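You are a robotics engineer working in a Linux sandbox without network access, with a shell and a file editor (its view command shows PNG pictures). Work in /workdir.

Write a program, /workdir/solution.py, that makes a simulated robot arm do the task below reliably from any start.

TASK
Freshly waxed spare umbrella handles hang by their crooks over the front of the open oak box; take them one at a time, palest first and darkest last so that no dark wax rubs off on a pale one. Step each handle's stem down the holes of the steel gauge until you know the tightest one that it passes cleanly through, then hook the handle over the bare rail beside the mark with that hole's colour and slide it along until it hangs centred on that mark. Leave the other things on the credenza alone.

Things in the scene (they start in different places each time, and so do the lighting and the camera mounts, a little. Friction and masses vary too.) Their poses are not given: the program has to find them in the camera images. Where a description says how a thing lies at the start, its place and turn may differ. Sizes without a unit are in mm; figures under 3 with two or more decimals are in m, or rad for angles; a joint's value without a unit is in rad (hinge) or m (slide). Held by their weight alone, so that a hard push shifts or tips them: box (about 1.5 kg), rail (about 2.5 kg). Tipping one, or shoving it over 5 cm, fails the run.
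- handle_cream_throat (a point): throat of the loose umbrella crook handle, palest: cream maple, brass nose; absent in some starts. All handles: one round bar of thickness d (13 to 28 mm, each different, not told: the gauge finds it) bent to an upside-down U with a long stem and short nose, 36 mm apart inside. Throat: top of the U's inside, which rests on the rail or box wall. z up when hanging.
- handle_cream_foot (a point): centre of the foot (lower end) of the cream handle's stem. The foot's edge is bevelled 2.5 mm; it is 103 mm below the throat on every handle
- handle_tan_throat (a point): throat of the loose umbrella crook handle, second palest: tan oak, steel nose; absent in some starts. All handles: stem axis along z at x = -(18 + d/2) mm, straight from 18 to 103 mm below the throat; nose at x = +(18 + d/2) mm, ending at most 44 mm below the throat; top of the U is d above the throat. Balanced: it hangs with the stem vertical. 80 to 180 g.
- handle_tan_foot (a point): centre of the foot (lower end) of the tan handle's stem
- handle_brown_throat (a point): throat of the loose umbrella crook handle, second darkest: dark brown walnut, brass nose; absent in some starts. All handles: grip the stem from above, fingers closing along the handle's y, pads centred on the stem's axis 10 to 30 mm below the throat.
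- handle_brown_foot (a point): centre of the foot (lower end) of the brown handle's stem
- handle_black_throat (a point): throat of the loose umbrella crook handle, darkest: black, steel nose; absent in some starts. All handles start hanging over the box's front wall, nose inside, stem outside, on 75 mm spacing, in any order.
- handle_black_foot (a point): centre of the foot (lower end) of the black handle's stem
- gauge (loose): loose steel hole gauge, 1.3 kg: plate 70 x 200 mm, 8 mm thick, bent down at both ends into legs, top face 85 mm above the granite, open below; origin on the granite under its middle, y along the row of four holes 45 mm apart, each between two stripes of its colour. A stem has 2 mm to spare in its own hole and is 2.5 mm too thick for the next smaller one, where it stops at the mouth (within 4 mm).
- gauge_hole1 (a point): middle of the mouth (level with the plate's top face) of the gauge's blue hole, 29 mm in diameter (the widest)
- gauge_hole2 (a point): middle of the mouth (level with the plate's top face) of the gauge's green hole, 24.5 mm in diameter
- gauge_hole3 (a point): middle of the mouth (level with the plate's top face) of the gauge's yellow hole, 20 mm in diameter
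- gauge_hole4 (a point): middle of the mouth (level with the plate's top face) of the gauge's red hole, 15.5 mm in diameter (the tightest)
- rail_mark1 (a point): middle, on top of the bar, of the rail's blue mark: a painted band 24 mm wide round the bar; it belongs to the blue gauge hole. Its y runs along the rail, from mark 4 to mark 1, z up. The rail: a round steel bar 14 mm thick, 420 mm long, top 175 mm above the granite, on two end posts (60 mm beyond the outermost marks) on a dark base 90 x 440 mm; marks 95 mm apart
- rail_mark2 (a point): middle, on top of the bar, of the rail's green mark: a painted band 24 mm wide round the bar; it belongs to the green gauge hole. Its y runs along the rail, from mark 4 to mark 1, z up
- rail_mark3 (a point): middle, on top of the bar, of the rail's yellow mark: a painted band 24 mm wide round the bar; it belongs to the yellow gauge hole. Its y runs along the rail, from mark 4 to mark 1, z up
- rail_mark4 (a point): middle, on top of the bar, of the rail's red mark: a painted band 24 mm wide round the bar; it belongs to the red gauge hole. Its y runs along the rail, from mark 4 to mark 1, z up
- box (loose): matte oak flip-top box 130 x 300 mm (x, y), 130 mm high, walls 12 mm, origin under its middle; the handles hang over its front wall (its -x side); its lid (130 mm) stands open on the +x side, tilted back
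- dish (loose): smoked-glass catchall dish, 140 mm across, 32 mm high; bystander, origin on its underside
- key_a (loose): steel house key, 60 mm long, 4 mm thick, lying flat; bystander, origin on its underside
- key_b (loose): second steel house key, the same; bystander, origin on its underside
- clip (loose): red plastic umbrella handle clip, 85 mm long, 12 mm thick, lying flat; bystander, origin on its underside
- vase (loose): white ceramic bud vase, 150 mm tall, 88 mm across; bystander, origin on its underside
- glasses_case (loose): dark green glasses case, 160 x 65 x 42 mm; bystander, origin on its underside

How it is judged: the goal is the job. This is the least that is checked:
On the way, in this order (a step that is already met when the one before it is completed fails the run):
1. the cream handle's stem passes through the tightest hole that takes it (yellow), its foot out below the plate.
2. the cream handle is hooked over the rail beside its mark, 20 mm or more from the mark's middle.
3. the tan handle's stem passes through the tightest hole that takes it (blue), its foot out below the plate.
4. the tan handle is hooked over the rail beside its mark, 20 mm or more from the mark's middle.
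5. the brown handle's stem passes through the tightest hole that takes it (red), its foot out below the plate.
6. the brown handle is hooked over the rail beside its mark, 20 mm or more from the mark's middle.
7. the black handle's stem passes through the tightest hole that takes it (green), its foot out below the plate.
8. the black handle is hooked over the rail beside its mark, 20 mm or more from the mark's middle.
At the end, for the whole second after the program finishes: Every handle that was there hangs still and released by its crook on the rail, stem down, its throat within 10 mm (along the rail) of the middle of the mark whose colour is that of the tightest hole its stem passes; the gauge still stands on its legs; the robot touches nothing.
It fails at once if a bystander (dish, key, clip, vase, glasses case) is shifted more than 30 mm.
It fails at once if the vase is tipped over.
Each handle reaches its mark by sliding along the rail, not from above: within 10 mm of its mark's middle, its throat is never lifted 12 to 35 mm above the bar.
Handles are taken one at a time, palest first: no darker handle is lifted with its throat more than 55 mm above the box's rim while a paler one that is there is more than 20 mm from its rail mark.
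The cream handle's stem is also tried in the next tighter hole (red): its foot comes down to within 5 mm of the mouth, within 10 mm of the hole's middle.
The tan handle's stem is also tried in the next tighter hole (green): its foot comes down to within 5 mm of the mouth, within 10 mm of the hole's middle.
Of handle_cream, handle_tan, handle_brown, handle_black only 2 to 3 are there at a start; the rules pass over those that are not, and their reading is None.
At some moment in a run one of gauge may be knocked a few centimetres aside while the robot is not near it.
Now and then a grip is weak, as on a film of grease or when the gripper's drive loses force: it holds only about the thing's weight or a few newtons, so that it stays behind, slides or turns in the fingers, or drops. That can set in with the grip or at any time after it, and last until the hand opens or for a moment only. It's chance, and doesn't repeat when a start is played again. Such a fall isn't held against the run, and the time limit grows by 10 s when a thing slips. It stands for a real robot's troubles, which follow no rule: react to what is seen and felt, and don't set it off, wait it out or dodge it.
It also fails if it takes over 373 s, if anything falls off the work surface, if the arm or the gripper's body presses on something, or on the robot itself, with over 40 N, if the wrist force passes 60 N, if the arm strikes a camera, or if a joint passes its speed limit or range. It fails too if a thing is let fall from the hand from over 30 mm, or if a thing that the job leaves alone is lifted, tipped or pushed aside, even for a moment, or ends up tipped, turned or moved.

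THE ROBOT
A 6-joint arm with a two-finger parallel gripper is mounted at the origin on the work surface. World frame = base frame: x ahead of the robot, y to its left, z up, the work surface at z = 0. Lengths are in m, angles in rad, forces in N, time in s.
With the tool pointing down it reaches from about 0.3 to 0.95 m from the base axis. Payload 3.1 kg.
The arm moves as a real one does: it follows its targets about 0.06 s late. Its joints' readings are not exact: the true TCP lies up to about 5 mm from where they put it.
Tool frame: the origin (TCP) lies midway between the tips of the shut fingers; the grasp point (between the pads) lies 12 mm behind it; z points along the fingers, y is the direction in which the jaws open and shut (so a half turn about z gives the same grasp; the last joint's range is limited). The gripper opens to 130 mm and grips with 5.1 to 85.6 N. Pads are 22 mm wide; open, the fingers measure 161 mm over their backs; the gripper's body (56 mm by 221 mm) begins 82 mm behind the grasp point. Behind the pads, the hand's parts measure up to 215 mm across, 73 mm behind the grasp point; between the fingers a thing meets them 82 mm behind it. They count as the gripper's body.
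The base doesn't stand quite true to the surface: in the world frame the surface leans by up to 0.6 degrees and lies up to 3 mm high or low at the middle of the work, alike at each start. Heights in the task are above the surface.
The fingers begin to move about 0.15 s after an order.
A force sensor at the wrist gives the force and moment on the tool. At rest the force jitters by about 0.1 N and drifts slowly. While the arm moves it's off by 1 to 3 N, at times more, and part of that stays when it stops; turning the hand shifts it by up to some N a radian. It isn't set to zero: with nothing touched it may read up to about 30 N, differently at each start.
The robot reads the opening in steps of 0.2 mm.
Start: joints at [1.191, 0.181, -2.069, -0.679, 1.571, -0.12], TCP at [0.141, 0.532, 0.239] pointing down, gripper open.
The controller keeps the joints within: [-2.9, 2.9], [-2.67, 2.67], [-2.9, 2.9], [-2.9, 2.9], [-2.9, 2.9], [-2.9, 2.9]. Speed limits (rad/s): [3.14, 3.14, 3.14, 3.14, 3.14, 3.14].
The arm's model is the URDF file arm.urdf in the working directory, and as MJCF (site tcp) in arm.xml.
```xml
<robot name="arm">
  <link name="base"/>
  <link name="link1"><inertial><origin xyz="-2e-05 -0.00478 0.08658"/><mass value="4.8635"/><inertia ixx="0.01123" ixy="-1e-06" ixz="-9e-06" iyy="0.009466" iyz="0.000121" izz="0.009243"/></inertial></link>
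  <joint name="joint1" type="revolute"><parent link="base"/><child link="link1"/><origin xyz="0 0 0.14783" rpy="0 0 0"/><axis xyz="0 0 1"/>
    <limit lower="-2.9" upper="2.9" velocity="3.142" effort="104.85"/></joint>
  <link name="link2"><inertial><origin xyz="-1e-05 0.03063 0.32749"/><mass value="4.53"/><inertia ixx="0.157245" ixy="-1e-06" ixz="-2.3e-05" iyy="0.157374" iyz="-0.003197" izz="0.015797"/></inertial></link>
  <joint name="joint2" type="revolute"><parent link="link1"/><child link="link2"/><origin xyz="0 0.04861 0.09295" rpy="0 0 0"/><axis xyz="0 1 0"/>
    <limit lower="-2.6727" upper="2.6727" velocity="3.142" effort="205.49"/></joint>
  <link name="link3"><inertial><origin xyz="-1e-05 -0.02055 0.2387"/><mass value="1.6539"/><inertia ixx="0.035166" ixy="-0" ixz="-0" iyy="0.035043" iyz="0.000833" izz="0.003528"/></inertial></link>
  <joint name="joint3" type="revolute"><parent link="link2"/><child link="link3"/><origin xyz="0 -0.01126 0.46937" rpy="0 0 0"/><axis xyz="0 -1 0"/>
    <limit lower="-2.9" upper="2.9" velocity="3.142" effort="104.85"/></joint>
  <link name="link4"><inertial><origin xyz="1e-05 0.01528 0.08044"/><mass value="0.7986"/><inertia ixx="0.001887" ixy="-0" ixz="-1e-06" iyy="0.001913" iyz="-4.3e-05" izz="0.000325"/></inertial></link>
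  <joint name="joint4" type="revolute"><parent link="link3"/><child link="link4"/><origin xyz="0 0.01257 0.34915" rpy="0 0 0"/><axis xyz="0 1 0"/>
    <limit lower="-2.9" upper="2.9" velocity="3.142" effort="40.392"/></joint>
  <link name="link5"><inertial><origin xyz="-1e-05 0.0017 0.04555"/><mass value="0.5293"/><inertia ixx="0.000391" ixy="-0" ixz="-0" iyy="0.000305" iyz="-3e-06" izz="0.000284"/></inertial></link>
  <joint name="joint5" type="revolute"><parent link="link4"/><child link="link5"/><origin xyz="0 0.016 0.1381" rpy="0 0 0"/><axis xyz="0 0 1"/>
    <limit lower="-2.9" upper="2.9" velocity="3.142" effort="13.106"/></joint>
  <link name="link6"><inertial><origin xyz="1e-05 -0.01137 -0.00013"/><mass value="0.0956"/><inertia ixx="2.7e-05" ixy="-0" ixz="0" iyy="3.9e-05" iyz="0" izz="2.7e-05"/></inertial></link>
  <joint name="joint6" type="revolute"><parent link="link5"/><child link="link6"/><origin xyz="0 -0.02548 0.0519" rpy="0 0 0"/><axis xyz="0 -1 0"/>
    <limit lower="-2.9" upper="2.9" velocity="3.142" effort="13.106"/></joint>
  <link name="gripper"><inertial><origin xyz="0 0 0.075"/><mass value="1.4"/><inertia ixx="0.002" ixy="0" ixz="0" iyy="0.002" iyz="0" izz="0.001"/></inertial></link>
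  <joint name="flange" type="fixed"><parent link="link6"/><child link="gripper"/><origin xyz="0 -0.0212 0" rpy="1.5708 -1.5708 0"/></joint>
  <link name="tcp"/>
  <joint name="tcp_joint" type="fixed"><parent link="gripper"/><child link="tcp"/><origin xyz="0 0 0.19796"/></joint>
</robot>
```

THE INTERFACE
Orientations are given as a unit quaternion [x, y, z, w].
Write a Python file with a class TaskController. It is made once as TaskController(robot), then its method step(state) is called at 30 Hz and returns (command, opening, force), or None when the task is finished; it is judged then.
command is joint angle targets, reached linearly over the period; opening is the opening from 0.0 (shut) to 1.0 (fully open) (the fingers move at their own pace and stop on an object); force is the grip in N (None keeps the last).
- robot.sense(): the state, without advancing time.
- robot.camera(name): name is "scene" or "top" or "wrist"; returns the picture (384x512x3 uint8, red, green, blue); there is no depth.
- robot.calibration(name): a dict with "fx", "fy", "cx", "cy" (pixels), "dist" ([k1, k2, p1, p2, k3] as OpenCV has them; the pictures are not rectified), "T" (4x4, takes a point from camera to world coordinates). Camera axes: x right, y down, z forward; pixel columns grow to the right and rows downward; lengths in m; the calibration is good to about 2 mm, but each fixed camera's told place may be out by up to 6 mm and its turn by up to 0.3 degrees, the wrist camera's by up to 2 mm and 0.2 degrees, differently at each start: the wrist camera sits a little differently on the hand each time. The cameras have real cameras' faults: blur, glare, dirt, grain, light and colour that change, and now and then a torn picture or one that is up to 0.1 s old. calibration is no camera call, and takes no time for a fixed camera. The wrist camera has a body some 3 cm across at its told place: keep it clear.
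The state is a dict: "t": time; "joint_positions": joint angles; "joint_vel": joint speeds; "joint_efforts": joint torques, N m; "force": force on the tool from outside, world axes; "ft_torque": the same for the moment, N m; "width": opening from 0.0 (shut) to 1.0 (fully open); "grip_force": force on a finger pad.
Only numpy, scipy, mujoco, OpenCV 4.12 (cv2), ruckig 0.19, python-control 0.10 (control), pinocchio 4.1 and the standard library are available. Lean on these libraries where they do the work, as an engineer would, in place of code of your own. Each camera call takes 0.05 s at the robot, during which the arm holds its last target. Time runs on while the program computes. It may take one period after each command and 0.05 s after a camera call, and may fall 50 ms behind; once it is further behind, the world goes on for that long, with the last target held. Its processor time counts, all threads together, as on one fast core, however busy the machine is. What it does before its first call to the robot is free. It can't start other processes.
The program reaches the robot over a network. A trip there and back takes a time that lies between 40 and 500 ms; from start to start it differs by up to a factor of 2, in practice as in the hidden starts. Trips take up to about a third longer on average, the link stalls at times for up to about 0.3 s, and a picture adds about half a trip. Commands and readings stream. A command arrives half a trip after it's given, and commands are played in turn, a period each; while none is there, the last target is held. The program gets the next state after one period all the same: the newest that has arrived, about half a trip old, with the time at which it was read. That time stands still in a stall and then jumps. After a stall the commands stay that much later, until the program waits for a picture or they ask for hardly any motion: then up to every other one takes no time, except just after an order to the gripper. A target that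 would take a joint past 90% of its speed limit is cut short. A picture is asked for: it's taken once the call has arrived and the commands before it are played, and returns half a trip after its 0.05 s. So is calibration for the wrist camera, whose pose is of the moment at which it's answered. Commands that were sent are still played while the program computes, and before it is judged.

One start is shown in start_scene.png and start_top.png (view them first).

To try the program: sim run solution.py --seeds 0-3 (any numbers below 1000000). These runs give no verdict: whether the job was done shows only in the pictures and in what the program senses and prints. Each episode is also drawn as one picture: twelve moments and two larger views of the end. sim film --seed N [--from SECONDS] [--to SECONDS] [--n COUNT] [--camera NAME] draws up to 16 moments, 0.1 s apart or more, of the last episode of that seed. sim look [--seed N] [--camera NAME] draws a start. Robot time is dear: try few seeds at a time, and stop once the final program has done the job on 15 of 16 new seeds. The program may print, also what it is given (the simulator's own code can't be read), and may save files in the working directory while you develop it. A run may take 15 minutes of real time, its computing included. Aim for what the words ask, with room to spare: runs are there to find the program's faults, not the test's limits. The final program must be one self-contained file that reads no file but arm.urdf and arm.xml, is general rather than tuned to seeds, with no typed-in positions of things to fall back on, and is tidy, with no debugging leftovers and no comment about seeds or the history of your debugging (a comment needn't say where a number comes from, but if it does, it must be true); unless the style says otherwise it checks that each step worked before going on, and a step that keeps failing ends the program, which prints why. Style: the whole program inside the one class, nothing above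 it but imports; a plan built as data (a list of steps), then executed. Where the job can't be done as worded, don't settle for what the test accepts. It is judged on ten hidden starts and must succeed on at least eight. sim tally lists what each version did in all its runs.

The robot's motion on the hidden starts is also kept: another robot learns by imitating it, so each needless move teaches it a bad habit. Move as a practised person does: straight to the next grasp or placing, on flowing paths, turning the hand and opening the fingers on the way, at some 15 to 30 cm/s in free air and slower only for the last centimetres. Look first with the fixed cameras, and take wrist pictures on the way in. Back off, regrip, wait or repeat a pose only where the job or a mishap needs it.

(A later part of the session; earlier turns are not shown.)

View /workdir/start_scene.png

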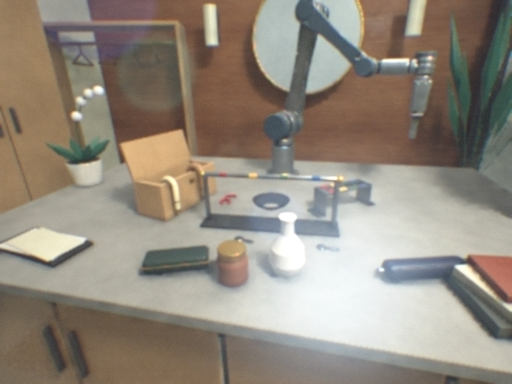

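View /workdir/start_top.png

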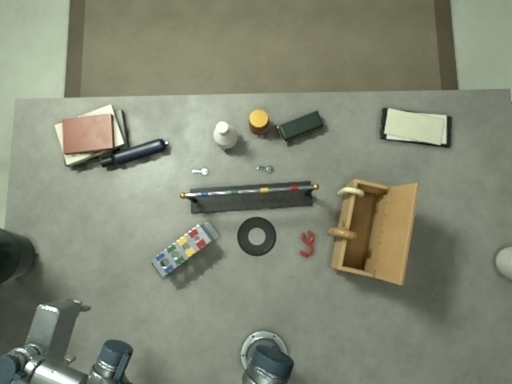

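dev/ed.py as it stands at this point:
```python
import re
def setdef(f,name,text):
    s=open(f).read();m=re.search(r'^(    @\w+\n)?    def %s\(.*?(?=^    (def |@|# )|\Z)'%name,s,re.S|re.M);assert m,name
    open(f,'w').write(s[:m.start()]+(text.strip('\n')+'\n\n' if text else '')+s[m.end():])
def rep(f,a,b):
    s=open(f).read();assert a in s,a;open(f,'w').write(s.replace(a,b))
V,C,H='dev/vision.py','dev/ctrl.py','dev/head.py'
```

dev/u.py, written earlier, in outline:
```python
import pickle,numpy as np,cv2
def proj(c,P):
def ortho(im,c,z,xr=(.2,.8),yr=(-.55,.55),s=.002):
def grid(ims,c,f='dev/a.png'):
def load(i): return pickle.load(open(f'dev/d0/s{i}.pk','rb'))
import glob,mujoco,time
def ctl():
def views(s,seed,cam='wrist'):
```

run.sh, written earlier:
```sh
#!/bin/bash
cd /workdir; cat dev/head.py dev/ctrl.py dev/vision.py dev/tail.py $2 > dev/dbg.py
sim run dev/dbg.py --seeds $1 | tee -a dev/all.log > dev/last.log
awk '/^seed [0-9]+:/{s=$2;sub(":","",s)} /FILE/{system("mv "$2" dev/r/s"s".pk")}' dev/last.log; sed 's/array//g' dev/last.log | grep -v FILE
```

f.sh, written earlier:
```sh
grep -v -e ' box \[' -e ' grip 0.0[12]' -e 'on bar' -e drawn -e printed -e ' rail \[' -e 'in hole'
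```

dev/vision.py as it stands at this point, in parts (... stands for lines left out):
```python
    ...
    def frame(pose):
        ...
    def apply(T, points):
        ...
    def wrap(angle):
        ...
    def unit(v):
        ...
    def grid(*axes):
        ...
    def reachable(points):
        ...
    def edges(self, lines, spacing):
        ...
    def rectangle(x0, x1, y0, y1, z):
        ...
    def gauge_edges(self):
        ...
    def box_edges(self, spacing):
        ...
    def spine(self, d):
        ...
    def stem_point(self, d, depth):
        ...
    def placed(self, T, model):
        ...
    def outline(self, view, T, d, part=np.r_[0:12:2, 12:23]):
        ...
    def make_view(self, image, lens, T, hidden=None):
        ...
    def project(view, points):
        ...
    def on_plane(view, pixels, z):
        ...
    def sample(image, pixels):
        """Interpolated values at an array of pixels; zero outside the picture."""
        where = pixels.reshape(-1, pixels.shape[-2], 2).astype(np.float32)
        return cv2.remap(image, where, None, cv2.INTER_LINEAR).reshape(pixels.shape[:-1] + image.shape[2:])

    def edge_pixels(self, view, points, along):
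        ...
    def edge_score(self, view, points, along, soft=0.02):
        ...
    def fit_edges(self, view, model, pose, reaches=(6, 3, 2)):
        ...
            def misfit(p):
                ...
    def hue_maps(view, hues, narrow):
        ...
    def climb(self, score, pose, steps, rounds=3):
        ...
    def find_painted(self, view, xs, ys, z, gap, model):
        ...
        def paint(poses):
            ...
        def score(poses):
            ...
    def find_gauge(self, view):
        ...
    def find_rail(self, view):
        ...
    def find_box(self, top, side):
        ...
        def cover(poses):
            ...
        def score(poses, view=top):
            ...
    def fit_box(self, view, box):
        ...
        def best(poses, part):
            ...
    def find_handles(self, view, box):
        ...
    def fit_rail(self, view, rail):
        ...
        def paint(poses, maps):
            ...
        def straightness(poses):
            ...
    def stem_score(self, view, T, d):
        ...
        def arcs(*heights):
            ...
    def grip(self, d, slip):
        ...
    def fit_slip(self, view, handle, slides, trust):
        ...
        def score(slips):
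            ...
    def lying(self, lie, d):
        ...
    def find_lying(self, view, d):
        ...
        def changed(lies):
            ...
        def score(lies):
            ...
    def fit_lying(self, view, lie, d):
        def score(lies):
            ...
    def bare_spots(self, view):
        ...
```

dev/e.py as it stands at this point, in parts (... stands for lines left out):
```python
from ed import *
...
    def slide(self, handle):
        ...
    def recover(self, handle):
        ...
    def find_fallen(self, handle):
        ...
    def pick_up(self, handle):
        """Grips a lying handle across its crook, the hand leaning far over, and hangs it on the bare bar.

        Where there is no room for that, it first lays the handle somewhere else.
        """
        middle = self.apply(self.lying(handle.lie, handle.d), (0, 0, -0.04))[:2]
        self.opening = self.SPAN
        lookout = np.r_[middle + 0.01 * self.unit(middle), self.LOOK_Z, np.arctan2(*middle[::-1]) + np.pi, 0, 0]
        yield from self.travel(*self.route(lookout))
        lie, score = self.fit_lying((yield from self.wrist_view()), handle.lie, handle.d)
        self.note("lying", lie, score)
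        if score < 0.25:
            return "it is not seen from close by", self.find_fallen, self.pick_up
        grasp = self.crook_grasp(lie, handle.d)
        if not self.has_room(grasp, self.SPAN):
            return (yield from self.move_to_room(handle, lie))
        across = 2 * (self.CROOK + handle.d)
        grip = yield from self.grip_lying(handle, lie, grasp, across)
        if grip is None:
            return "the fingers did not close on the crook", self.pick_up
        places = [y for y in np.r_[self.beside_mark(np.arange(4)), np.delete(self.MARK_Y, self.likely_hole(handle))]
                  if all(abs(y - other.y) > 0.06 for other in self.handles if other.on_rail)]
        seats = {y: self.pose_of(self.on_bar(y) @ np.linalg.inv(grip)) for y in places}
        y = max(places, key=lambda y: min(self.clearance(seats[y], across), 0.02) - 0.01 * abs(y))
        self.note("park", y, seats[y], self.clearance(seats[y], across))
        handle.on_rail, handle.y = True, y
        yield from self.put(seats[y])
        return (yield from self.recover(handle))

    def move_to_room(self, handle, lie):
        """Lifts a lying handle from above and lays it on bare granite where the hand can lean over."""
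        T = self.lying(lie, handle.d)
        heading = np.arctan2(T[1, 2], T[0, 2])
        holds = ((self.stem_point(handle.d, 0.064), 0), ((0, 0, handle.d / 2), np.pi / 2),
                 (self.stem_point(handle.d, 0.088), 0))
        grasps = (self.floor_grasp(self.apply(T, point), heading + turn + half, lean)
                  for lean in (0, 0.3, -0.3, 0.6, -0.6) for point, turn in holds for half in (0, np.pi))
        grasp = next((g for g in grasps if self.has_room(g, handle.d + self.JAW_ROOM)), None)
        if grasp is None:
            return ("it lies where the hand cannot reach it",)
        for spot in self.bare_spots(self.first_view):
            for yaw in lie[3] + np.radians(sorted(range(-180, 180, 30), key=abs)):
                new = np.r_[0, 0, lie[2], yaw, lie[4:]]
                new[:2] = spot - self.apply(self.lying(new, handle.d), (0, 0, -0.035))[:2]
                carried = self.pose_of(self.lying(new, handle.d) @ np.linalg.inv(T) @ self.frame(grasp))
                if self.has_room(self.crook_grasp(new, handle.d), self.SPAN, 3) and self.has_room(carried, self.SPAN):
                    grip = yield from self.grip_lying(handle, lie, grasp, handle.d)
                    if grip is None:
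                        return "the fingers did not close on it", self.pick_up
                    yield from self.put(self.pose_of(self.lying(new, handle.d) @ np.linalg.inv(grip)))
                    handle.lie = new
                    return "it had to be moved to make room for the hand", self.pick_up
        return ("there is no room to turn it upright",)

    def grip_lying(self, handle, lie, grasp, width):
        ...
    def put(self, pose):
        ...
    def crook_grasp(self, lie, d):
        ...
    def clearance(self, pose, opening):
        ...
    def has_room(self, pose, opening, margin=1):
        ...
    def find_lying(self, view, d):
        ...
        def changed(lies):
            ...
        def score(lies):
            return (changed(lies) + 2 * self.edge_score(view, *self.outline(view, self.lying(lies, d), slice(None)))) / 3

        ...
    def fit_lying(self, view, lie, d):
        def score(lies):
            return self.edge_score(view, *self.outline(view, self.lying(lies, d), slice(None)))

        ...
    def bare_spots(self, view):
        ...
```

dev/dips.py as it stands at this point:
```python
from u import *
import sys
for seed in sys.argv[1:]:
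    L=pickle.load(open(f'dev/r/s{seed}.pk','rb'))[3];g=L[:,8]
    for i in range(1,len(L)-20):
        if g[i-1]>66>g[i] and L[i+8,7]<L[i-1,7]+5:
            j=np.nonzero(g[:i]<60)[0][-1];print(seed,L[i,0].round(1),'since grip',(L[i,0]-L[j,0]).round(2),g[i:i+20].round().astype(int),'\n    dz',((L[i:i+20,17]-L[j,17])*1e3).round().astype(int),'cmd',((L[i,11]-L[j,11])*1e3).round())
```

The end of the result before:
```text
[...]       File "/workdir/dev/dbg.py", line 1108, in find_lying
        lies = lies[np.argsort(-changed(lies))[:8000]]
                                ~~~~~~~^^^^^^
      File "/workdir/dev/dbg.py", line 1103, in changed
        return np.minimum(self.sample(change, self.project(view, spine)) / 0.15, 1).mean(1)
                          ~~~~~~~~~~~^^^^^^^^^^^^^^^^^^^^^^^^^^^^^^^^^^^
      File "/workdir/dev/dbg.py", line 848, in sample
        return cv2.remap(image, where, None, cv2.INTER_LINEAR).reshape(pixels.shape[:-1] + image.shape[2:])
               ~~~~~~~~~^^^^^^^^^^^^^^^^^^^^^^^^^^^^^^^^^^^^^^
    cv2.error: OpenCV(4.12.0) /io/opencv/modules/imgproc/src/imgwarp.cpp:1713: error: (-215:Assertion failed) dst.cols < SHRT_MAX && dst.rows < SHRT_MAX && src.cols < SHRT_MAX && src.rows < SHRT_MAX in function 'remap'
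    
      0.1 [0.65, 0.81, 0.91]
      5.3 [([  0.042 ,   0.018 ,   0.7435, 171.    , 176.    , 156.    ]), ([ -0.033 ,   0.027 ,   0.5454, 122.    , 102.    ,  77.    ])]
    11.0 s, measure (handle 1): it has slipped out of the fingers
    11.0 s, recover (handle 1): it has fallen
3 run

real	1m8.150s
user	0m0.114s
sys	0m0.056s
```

```bash
cd /workdir; cat > dev/e.py <<'E'
from ed import *
rep(V,"        return cv2.remap(image, where, None, cv2.INTER_LINEAR).reshape(","        values = [cv2.remap(image, where[i:i + 30000], None, cv2.INTER_LINEAR) for i in range(0, len(where), 30000)]\n        return np.concatenate(values).reshape(")
rep(V,"self.lying(lies, d), slice(None))","self.lying(lies, d), d, slice(None))")
E
python dev/e.py; wc -l dev/{head,ctrl,vision}.py; cat > dev/fall.py <<'E'
from u import *
import sys
s=ctl();A=[]
for seed in sys.argv[1:]:
    W=list(views(s,seed,'top'));s.first_view=W[0];v=W[2];h=s.handles[0];t=time.process_time()
    lie,sc=s.find_lying(v,h.d);print(lie,sc,time.process_time()-t);sp=np.array(s.bare_spots(W[0]))
    A.append(zoom(v,3,100,130,420,330,s,s.apply(s.lying(lie,h.d),s.spine(h.d)[0][::2]),np.c_[sp,sp[:,0]*0]))
    s.q=s.state['joint_positions'];s.pose=s.pose_of(s.hand());lie[2]+=s.box[2];t=time.process_time()
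    def gl(*a):
        print('grasp',a[2]);return np.linalg.inv(s.frame(a[2]))@s.lying(lie,h.d);yield
    s.grip_lying=gl;s.put=lambda p:print('put',p) or []
    print('direct',s.has_room(s.crook_grasp(lie,h.d),.13))
    try: next(s.move_to_room(h,lie))
    except StopIteration as e: print(e.value[0],time.process_time()-t)
grid(A,2)
E
OMP_NUM_THREADS=1 python dev/fall.py 2 3 5
```

View /workdir/dev/a.png

```text
   48 dev/head.py
  680 dev/ctrl.py
  401 dev/vision.py
 1129 total
[0.5153 0.0017 0.0066 3.2616 0.     1.5708] 0.748632105653794 1.798745975
direct True
grasp [ 0.5158 -0.0022  0.004   1.6908  0.      0.    ]
put [0.3889 0.2536 0.004  4.8324 0.     0.    ]
it had to be moved to make room for the hand 0.4696398319999999
[ 0.3165  0.0686  0.009  -0.03    0.     -1.5708] 0.8326033652698891 0.9078522959999997
direct False
grasp [ 0.3438  0.1369  0.0081  3.1116 -0.3     0.    ]
put [ 0.0848  0.3385  0.0081  4.1588 -0.3    -0.    ]
it had to be moved to make room for the hand 1.2833302069999997
[ 0.2861  0.2579  0.009  -0.135   0.      1.5708] 0.6715906839512998 0.6982541829999995
direct False
it lies where the hand cannot reach it 0.5556371279999999
```

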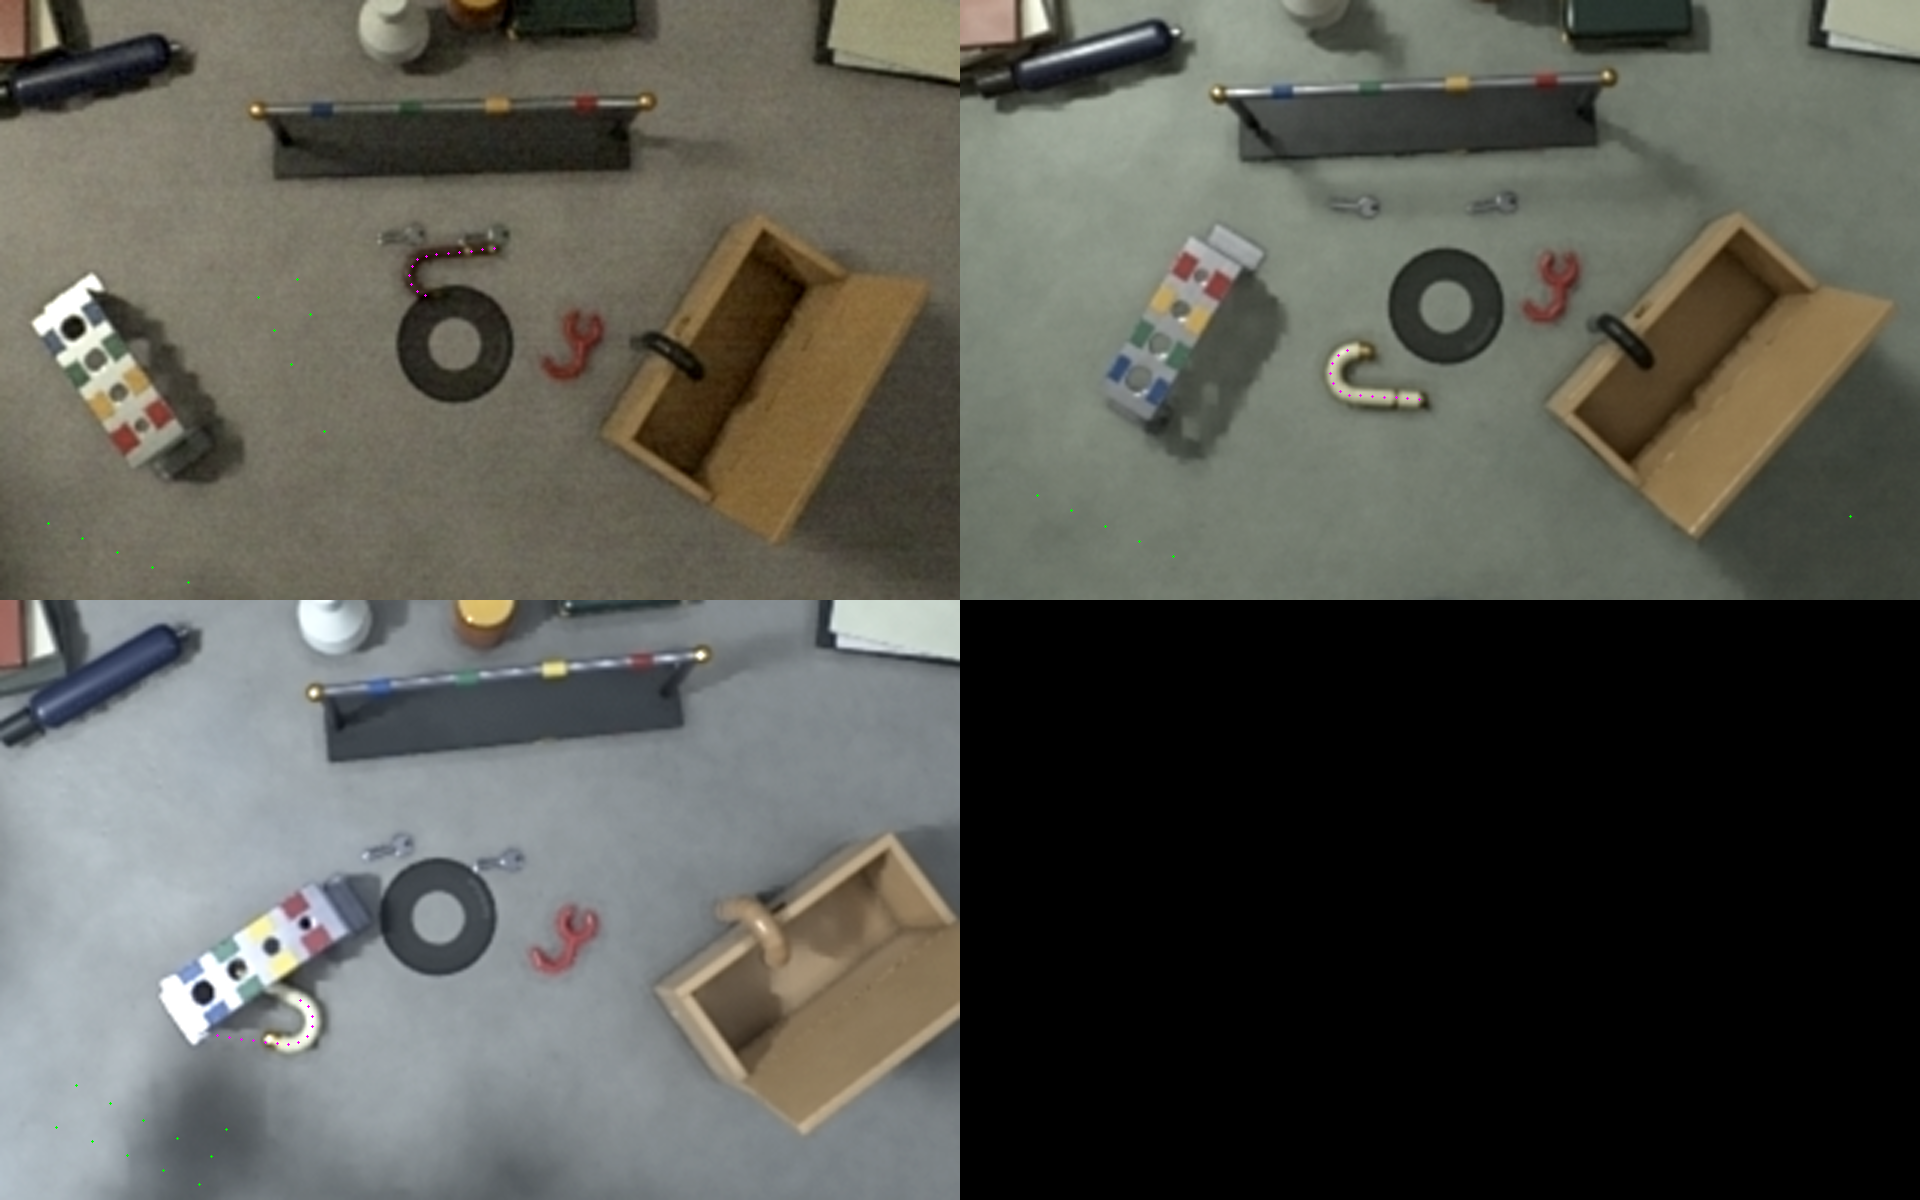

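```bash
cd /workdir; cat > dev/e.py <<'E'
from ed import *
setdef(V,'bare_spots','''
    def clutter(self, spots, radius):
        """How strong an edge the first picture shows on the granite around each spot."""
        view = self.first_view
        patch = self.grid(*[np.arange(-radius, radius, 0.004)] * 2, [0])
        patch = patch[np.linalg.norm(patch, axis=1) < radius]
        busy = cv2.GaussianBlur(np.sqrt(view.tensor[..., 0] + view.tensor[..., 2]), (0, 0), 1.0)
        return self.sample(busy - np.median(busy), self.project(view, self.apply(self.frame(spots), patch))).max(1)

    def bare_spots(self):
        """Places in easy reach where the granite is bare all round, the plainest first."""
        polar = self.grid(np.arange(0.36, 0.53, 0.04), np.arange(-1.3, 1.31, 0.1))
        spots = polar[:, :1] * np.c_[np.cos(polar[:, 1]), np.sin(polar[:, 1])]
        clutter = self.clutter(spots, 0.085)
        return [spots[i] for i in np.argsort(clutter) if clutter[i] < clutter.min() + 0.03]

    def lands_on_something(self, pose, opening):
        tips = self.apply(self.frame(pose), self.grid([0], [-opening / 2, opening / 2], [0]))
        return self.clutter(tips[:, :2], 0.012).max() > 0.05
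''')
rep(C,"self.bare_spots(self.first_view)","self.bare_spots()")
rep(C,'''        grasp = self.crook_grasp(lie, handle.d)
        if not self.has_room(grasp, self.SPAN):
            return (yield from self.move_to_room(handle, lie))
        across = 2 * (self.CROOK + handle.d)
''','''        grasp, across = self.crook_grasp(lie, handle.d), 2 * (self.CROOK + handle.d)
        if self.lands_on_something(grasp, across + self.JAW_ROOM) or not self.has_room(grasp, self.SPAN):
            return (yield from self.move_to_room(handle, lie))
''')
rep(C,"        grasp = next((g for g","        grasps = sorted(grasps, key=lambda g: self.lands_on_something(g, handle.d + self.JAW_ROOM))\n        grasp = next((g for g")
E
python dev/e.py; sed -i 's/s.bare_spots(W\[0\])/s.bare_spots()/' dev/fall.py; python dev/fall.py 2 3 && time dev/run.sh 2,3,10 dev/drop.py | sh dev/f.sh
```

```text
[0.5153 0.0017 0.0066 3.2616 0.     1.5708] 0.748632105653794 1.3323012260000002
direct True
grasp [ 0.5158 -0.0022  0.004   1.6908  0.      0.    ]
put [0.451  0.2283 0.004  4.8324 0.     0.    ]
it had to be moved to make room for the hand 0.809514208
[ 0.3165  0.0686  0.009  -0.03    0.     -1.5708] 0.8326033652698891 0.8177029500000002
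direct False
grasp [ 0.3438  0.1369  0.0081  3.1116 -0.3     0.    ]
put [ 0.0921  0.3572  0.0081  4.1588 -0.3    -0.    ]
it had to be moved to make room for the hand 1.2167146019999997
seed 2: ran (107.74 s, 4.23 s of it while the program computed)
  peaks (forces smoothed over 0.04 s; joint_speed as a share of its limit): {'wrist_N': 49.3, 'joint_speed': 0.52}
      0.1 [0.64, 0.86, 0.97]
      4.4 [([ 0.114 ,  0.0135,  0.6786, 55.    , 36.    , 34.    ]), ([-0.036 ,  0.021 ,  0.6636, 29.    , 31.    , 35.    ])]
    10.5 s, measure (handle 1): it has slipped out of the fingers
    10.5 s, recover (handle 1): it has fallen
      12.0 fallen [0.5221 0.0302 0.0066 3.7705 0.     1.5708] 0.6864
      15.5 lying [0.5176 0.0355 0.0106 3.6655 0.     1.5708] 0.6309
      22.1 grip 0.0353 0.0 0.0133
    22.1 s, pick_up (handle 1): the fingers did not close on it
      24.6 lying [0.518  0.0392 0.0106 3.703  0.     1.5708] 0.6283
      30.5 grip 0.0353 0.0 0.0133
    30.5 s, pick_up (handle 1): the fingers did not close on it
      32.8 lying [0.5195 0.0366 0.0106 3.703  0.     1.5708] 0.6475
      39.0 grip 0.0353 0.0 0.0133
    39.0 s, pick_up (handle 1): the fingers did not close on it
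      41.5 lying [0.5187 0.0377 0.0106 3.718  0.     1.5708] 0.6764
      47.7 grip 0.0353 0.0 0.0133
    47.7 s, pick_up (handle 1): the fingers did not close on it
      50.0 lying [0.5187 0.0377 0.0106 3.7105 0.     1.5708] 0.6676
      63.4 put [0.7221 0.2401 0.7539]
    64.0 s, pick_up (handle 1): it had to be moved to make room for the hand
      66.5 lying [0.4532 0.2256 0.0106 6.3435 0.     1.5708] 0.756
      72.7 grip 0.0579 69.8214 0.0626
      72.7 park 0.0145 [ 0.6515  0.0238  0.1601  1.6056 -0.6206  0.0008] 0.0342
      80.6 put [0.7513 0.1725 3.0383]
      84.7 still 1.0917 [[0 0 0 0]
     [0 0 0 0]]
      86.3 gauge moved [ 0.3976  0.3704 -0.      5.3807] 0.854
      86.9 grip 0.053 55.599 0.0133
    86.9 s, take (handle 1): the fingers did not close on the stem
      90.3 grip 0.0004 0.0 0.0133
    90.8 s, take (handle 1): the fingers did not close on the stem
      94.2 grip 0.0004 0.0 0.0133
    94.7 s, take (handle 1): the fingers did not close on the stem
      98.1 grip 0.0004 0.0 0.0133
    98.6 s, take (handle 1): the fingers did not close on the stem
      102.0 grip 0.0004 0.0 0.0133
    102.4 s, take (handle 1): the fingers did not close on the stem
      105.8 grip 0.0004 0.0 0.0133
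    106.3 s, take (handle 1): the fingers did not close on the stem
    Stopped: take (handle 1) cannot be done: the fingers did not close on the stem
seed 3: stopped at 21.47 s: the force at the wrist passed 60 N (21.47 s, 1.15 s of it while the program computed)
  peaks (forces smoothed over 0.04 s; joint_speed as a share of its limit): {'wrist_N': 60.39, 'joint_speed': 0.5}
      0.1 [0.67, 0.94, 1.02]
      4.5 [([-0.041 ,  0.021 ,  0.7004, 30.    , 28.    , 29.    ]), ([  0.039 ,   0.018 ,   0.6507, 166.    , 160.    , 143.    ])]
    9.9 s, measure (handle 1): it has slipped out of the fingers
    9.9 s, recover (handle 1): it has fallen
      11.7 fallen [0.3059 0.0089 0.009  3.1866 0.     1.5708] 0.5815
      15.0 lying [0.2917 0.0026 0.0138 2.8566 0.     1.5708] 0.4948
seed 10: ran (98.63 s, 10.35 s of it while the program computed)
  peaks (forces smoothed over 0.04 s; joint_speed as a share of its limit): {'wrist_N': 57.55, 'joint_speed': 0.69}
      0.1 [0.64, 0.73, 0.99]
      4.5 [([ -0.033 ,   0.027 ,   0.6038, 162.    , 129.    ,  96.    ]), ([ 0.115 ,  0.021 ,  0.5704, 37.    , 35.    , 33.    ]), ([ 0.039 ,  0.0135,  0.4224, 84.    , 53.    , 43.    ])]
    9.8 s, measure (handle 1): it has slipped out of the fingers
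    9.8 s, recover (handle 1): it has fallen
      11.9 fallen [ 0.1604  0.2184  0.0135  3.4705  0.     -1.5708] 0.7499
      14.7 lying [ 0.1503  0.2237  0.0168  3.448   0.     -1.5708] 0.6651
      27.2 put [  36.4848 -148.56    100.9386]
    27.6 s, pick_up (handle 1): it had to be moved to make room for the hand
      30.5 lying [ 0.0922  0.3905  0.0168  4.7277  0.     -1.5708] 0.0845
    30.5 s, pick_up (handle 1): it is not seen from close by
      31.7 fallen [ 0.158   0.2323  0.0135  3.381   0.     -1.5708] 0.7607
      34.3 lying [ 0.1478  0.2413  0.0168  3.411   0.     -1.5708] 0.6666
      49.6 put [0.5046 0.0367 1.3335]
    50.2 s, pick_up (handle 1): it had to be moved to make room for the hand
      52.8 lying [ 0.1482  0.3561  0.0168  4.4357  0.     -1.5708] 0.6249
      59.1 grip 0.1122 0.0 0.0901
    59.1 s, pick_up (handle 1): the fingers did not close on the crook
      62.0 lying [ 0.1482  0.3539  0.0168  4.4882  0.     -1.5708] 0.6293
      68.6 grip 0.0885 70.0035 0.0901
      68.6 park 0.0145 [ 0.6347 -0.0492  0.1494  4.7225 -0.6197  0.001 ] 0.0294
      75.9 put [ 0.5786 -0.1832  3.2279]
      79.8 still 0.9667 [[0 0 0 0]
     [0 0 0 0]]
      81.4 gauge moved [ 0.5303  0.386  -0.      5.3122] 0.7066
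      81.4 grip 0.0883 69.9781 0.0271
    81.4 s, take (handle 1): the fingers did not close on the stem
      84.5 grip 0.0883 69.9793 0.0271
    84.5 s, take (handle 1): the fingers did not close on the stem
      87.7 grip 0.0883 69.9799 0.0271
    87.7 s, take (handle 1): the fingers did not close on the stem
      90.8 grip 0.0883 69.9801 0.0271
    90.8 s, take (handle 1): the fingers did not close on the stem
      93.8 grip 0.0883 69.9806 0.0271
    93.8 s, take (handle 1): the fingers did not close on the stem
      96.8 grip 0.0883 69.9811 0.0271
    96.8 s, take (handle 1): the fingers did not close on the stem
    Stopped: take (handle 1) cannot be done: the fingers did not close on the stem
3 run

real	6m38.426s
user	0m0.104s
sys	0m0.040s
```

```bash
cd /workdir; cat > dev/lg.py <<'E'
from u import *
import sys,matplotlib.pyplot as plt
S=sys.argv[1:];f,ax=plt.subplots(len(S),1,figsize=(20,4*len(S)),squeeze=False)
for a,seed in zip(ax[:,0],S):
    L=pickle.load(open(f'dev/r/s{seed}.pk','rb'))[3]
    a.plot(L[:,0],L[:,1:4]-L[0,1:4],lw=.9);a.plot(L[:,0],L[:,8]/5,'k',L[:,0],L[:,17]*100-40,'m',L[:,0],L[:,7]/4,'c');a.grid()
plt.tight_layout();plt.savefig('dev/b.png')
E
python dev/lg.py 2 10; sim film --seed 10 --from 72 --to 82 --n 12; cp $(ls -t pics/*|head -1) dev/c.png;  sim film --seed 3 --from 17 --to 21.4 --n 4 --camera wrist; cp $(ls -t pics/*|head -1) dev/d.png;sim film --seed 2 --from 78 --to 88 --n 12 --camera wrist; python -c "
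import cv2,sys,numpy as np;cv2.imwrite('dev/c.png',np.vstack([cv2.imread(f) for f in sys.argv[1:]]))" dev/c.png dev/d.png $(ls -t pics/*|head -1); grep -e 'on bar' -e 'rail \[' dev/last.log
```

View /workdir/dev/b.png

View /workdir/dev/c.png

```text
picture: /workdir/pics/part_3_10.png
picture: /workdir/pics/part_4_3.png
picture: /workdir/pics/part_5_2.png
      83.6 rail [0.6506 0.0152 0.0039 0.0392] 1.3875
      83.6 on bar [ 0.043 -0.03 ] 0.3548
      88.2 rail [0.6491 0.0148 0.0039 0.0412] 1.6027
      88.2 on bar [ 0.0725 -0.03  ] 0.3692
      92.1 rail [0.6489 0.0155 0.0039 0.0422] 1.3942
      92.1 on bar [0.084 0.09 ] 0.1826
      96.0 rail [0.6489 0.0153 0.0039 0.0422] 1.2122
      96.0 on bar [0.088 0.06 ] 0.193
      99.9 rail [0.6487 0.0153 0.0039 0.0422] 1.2175
      99.9 on bar [0.09 0.06] 0.1978
      103.8 rail [0.6487 0.0152 0.0039 0.0422] 1.2044
      103.8 on bar [0.091 0.06 ] 0.2125
      78.9 rail [ 0.6325 -0.0621  0.0033  0.0244] 1.1653
      78.9 on bar [-0.0255  0.06  ] 0.2631
      83.0 rail [ 0.6325 -0.0626  0.0033  0.0244] 1.3674
      83.0 on bar [-0.065  0.12 ] 0.2758
      86.2 rail [ 0.6327 -0.0628  0.0033  0.0234] 1.4335
      86.2 on bar [-0.105  0.12 ] 0.2597
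      89.3 rail [ 0.6329 -0.0622  0.0033  0.0244] 0.7135
      89.3 on bar [-0.145  0.09 ] 0.2682
      92.4 rail [ 0.6314 -0.0625  0.0033  0.0134] 1.2845
      92.4 on bar [-0.185  0.09 ] 0.2585
      95.4 rail [ 0.63   -0.0625  0.0033 -0.0016] 0.4264
      95.4 on bar [-0.225  0.06 ] 0.2221
```

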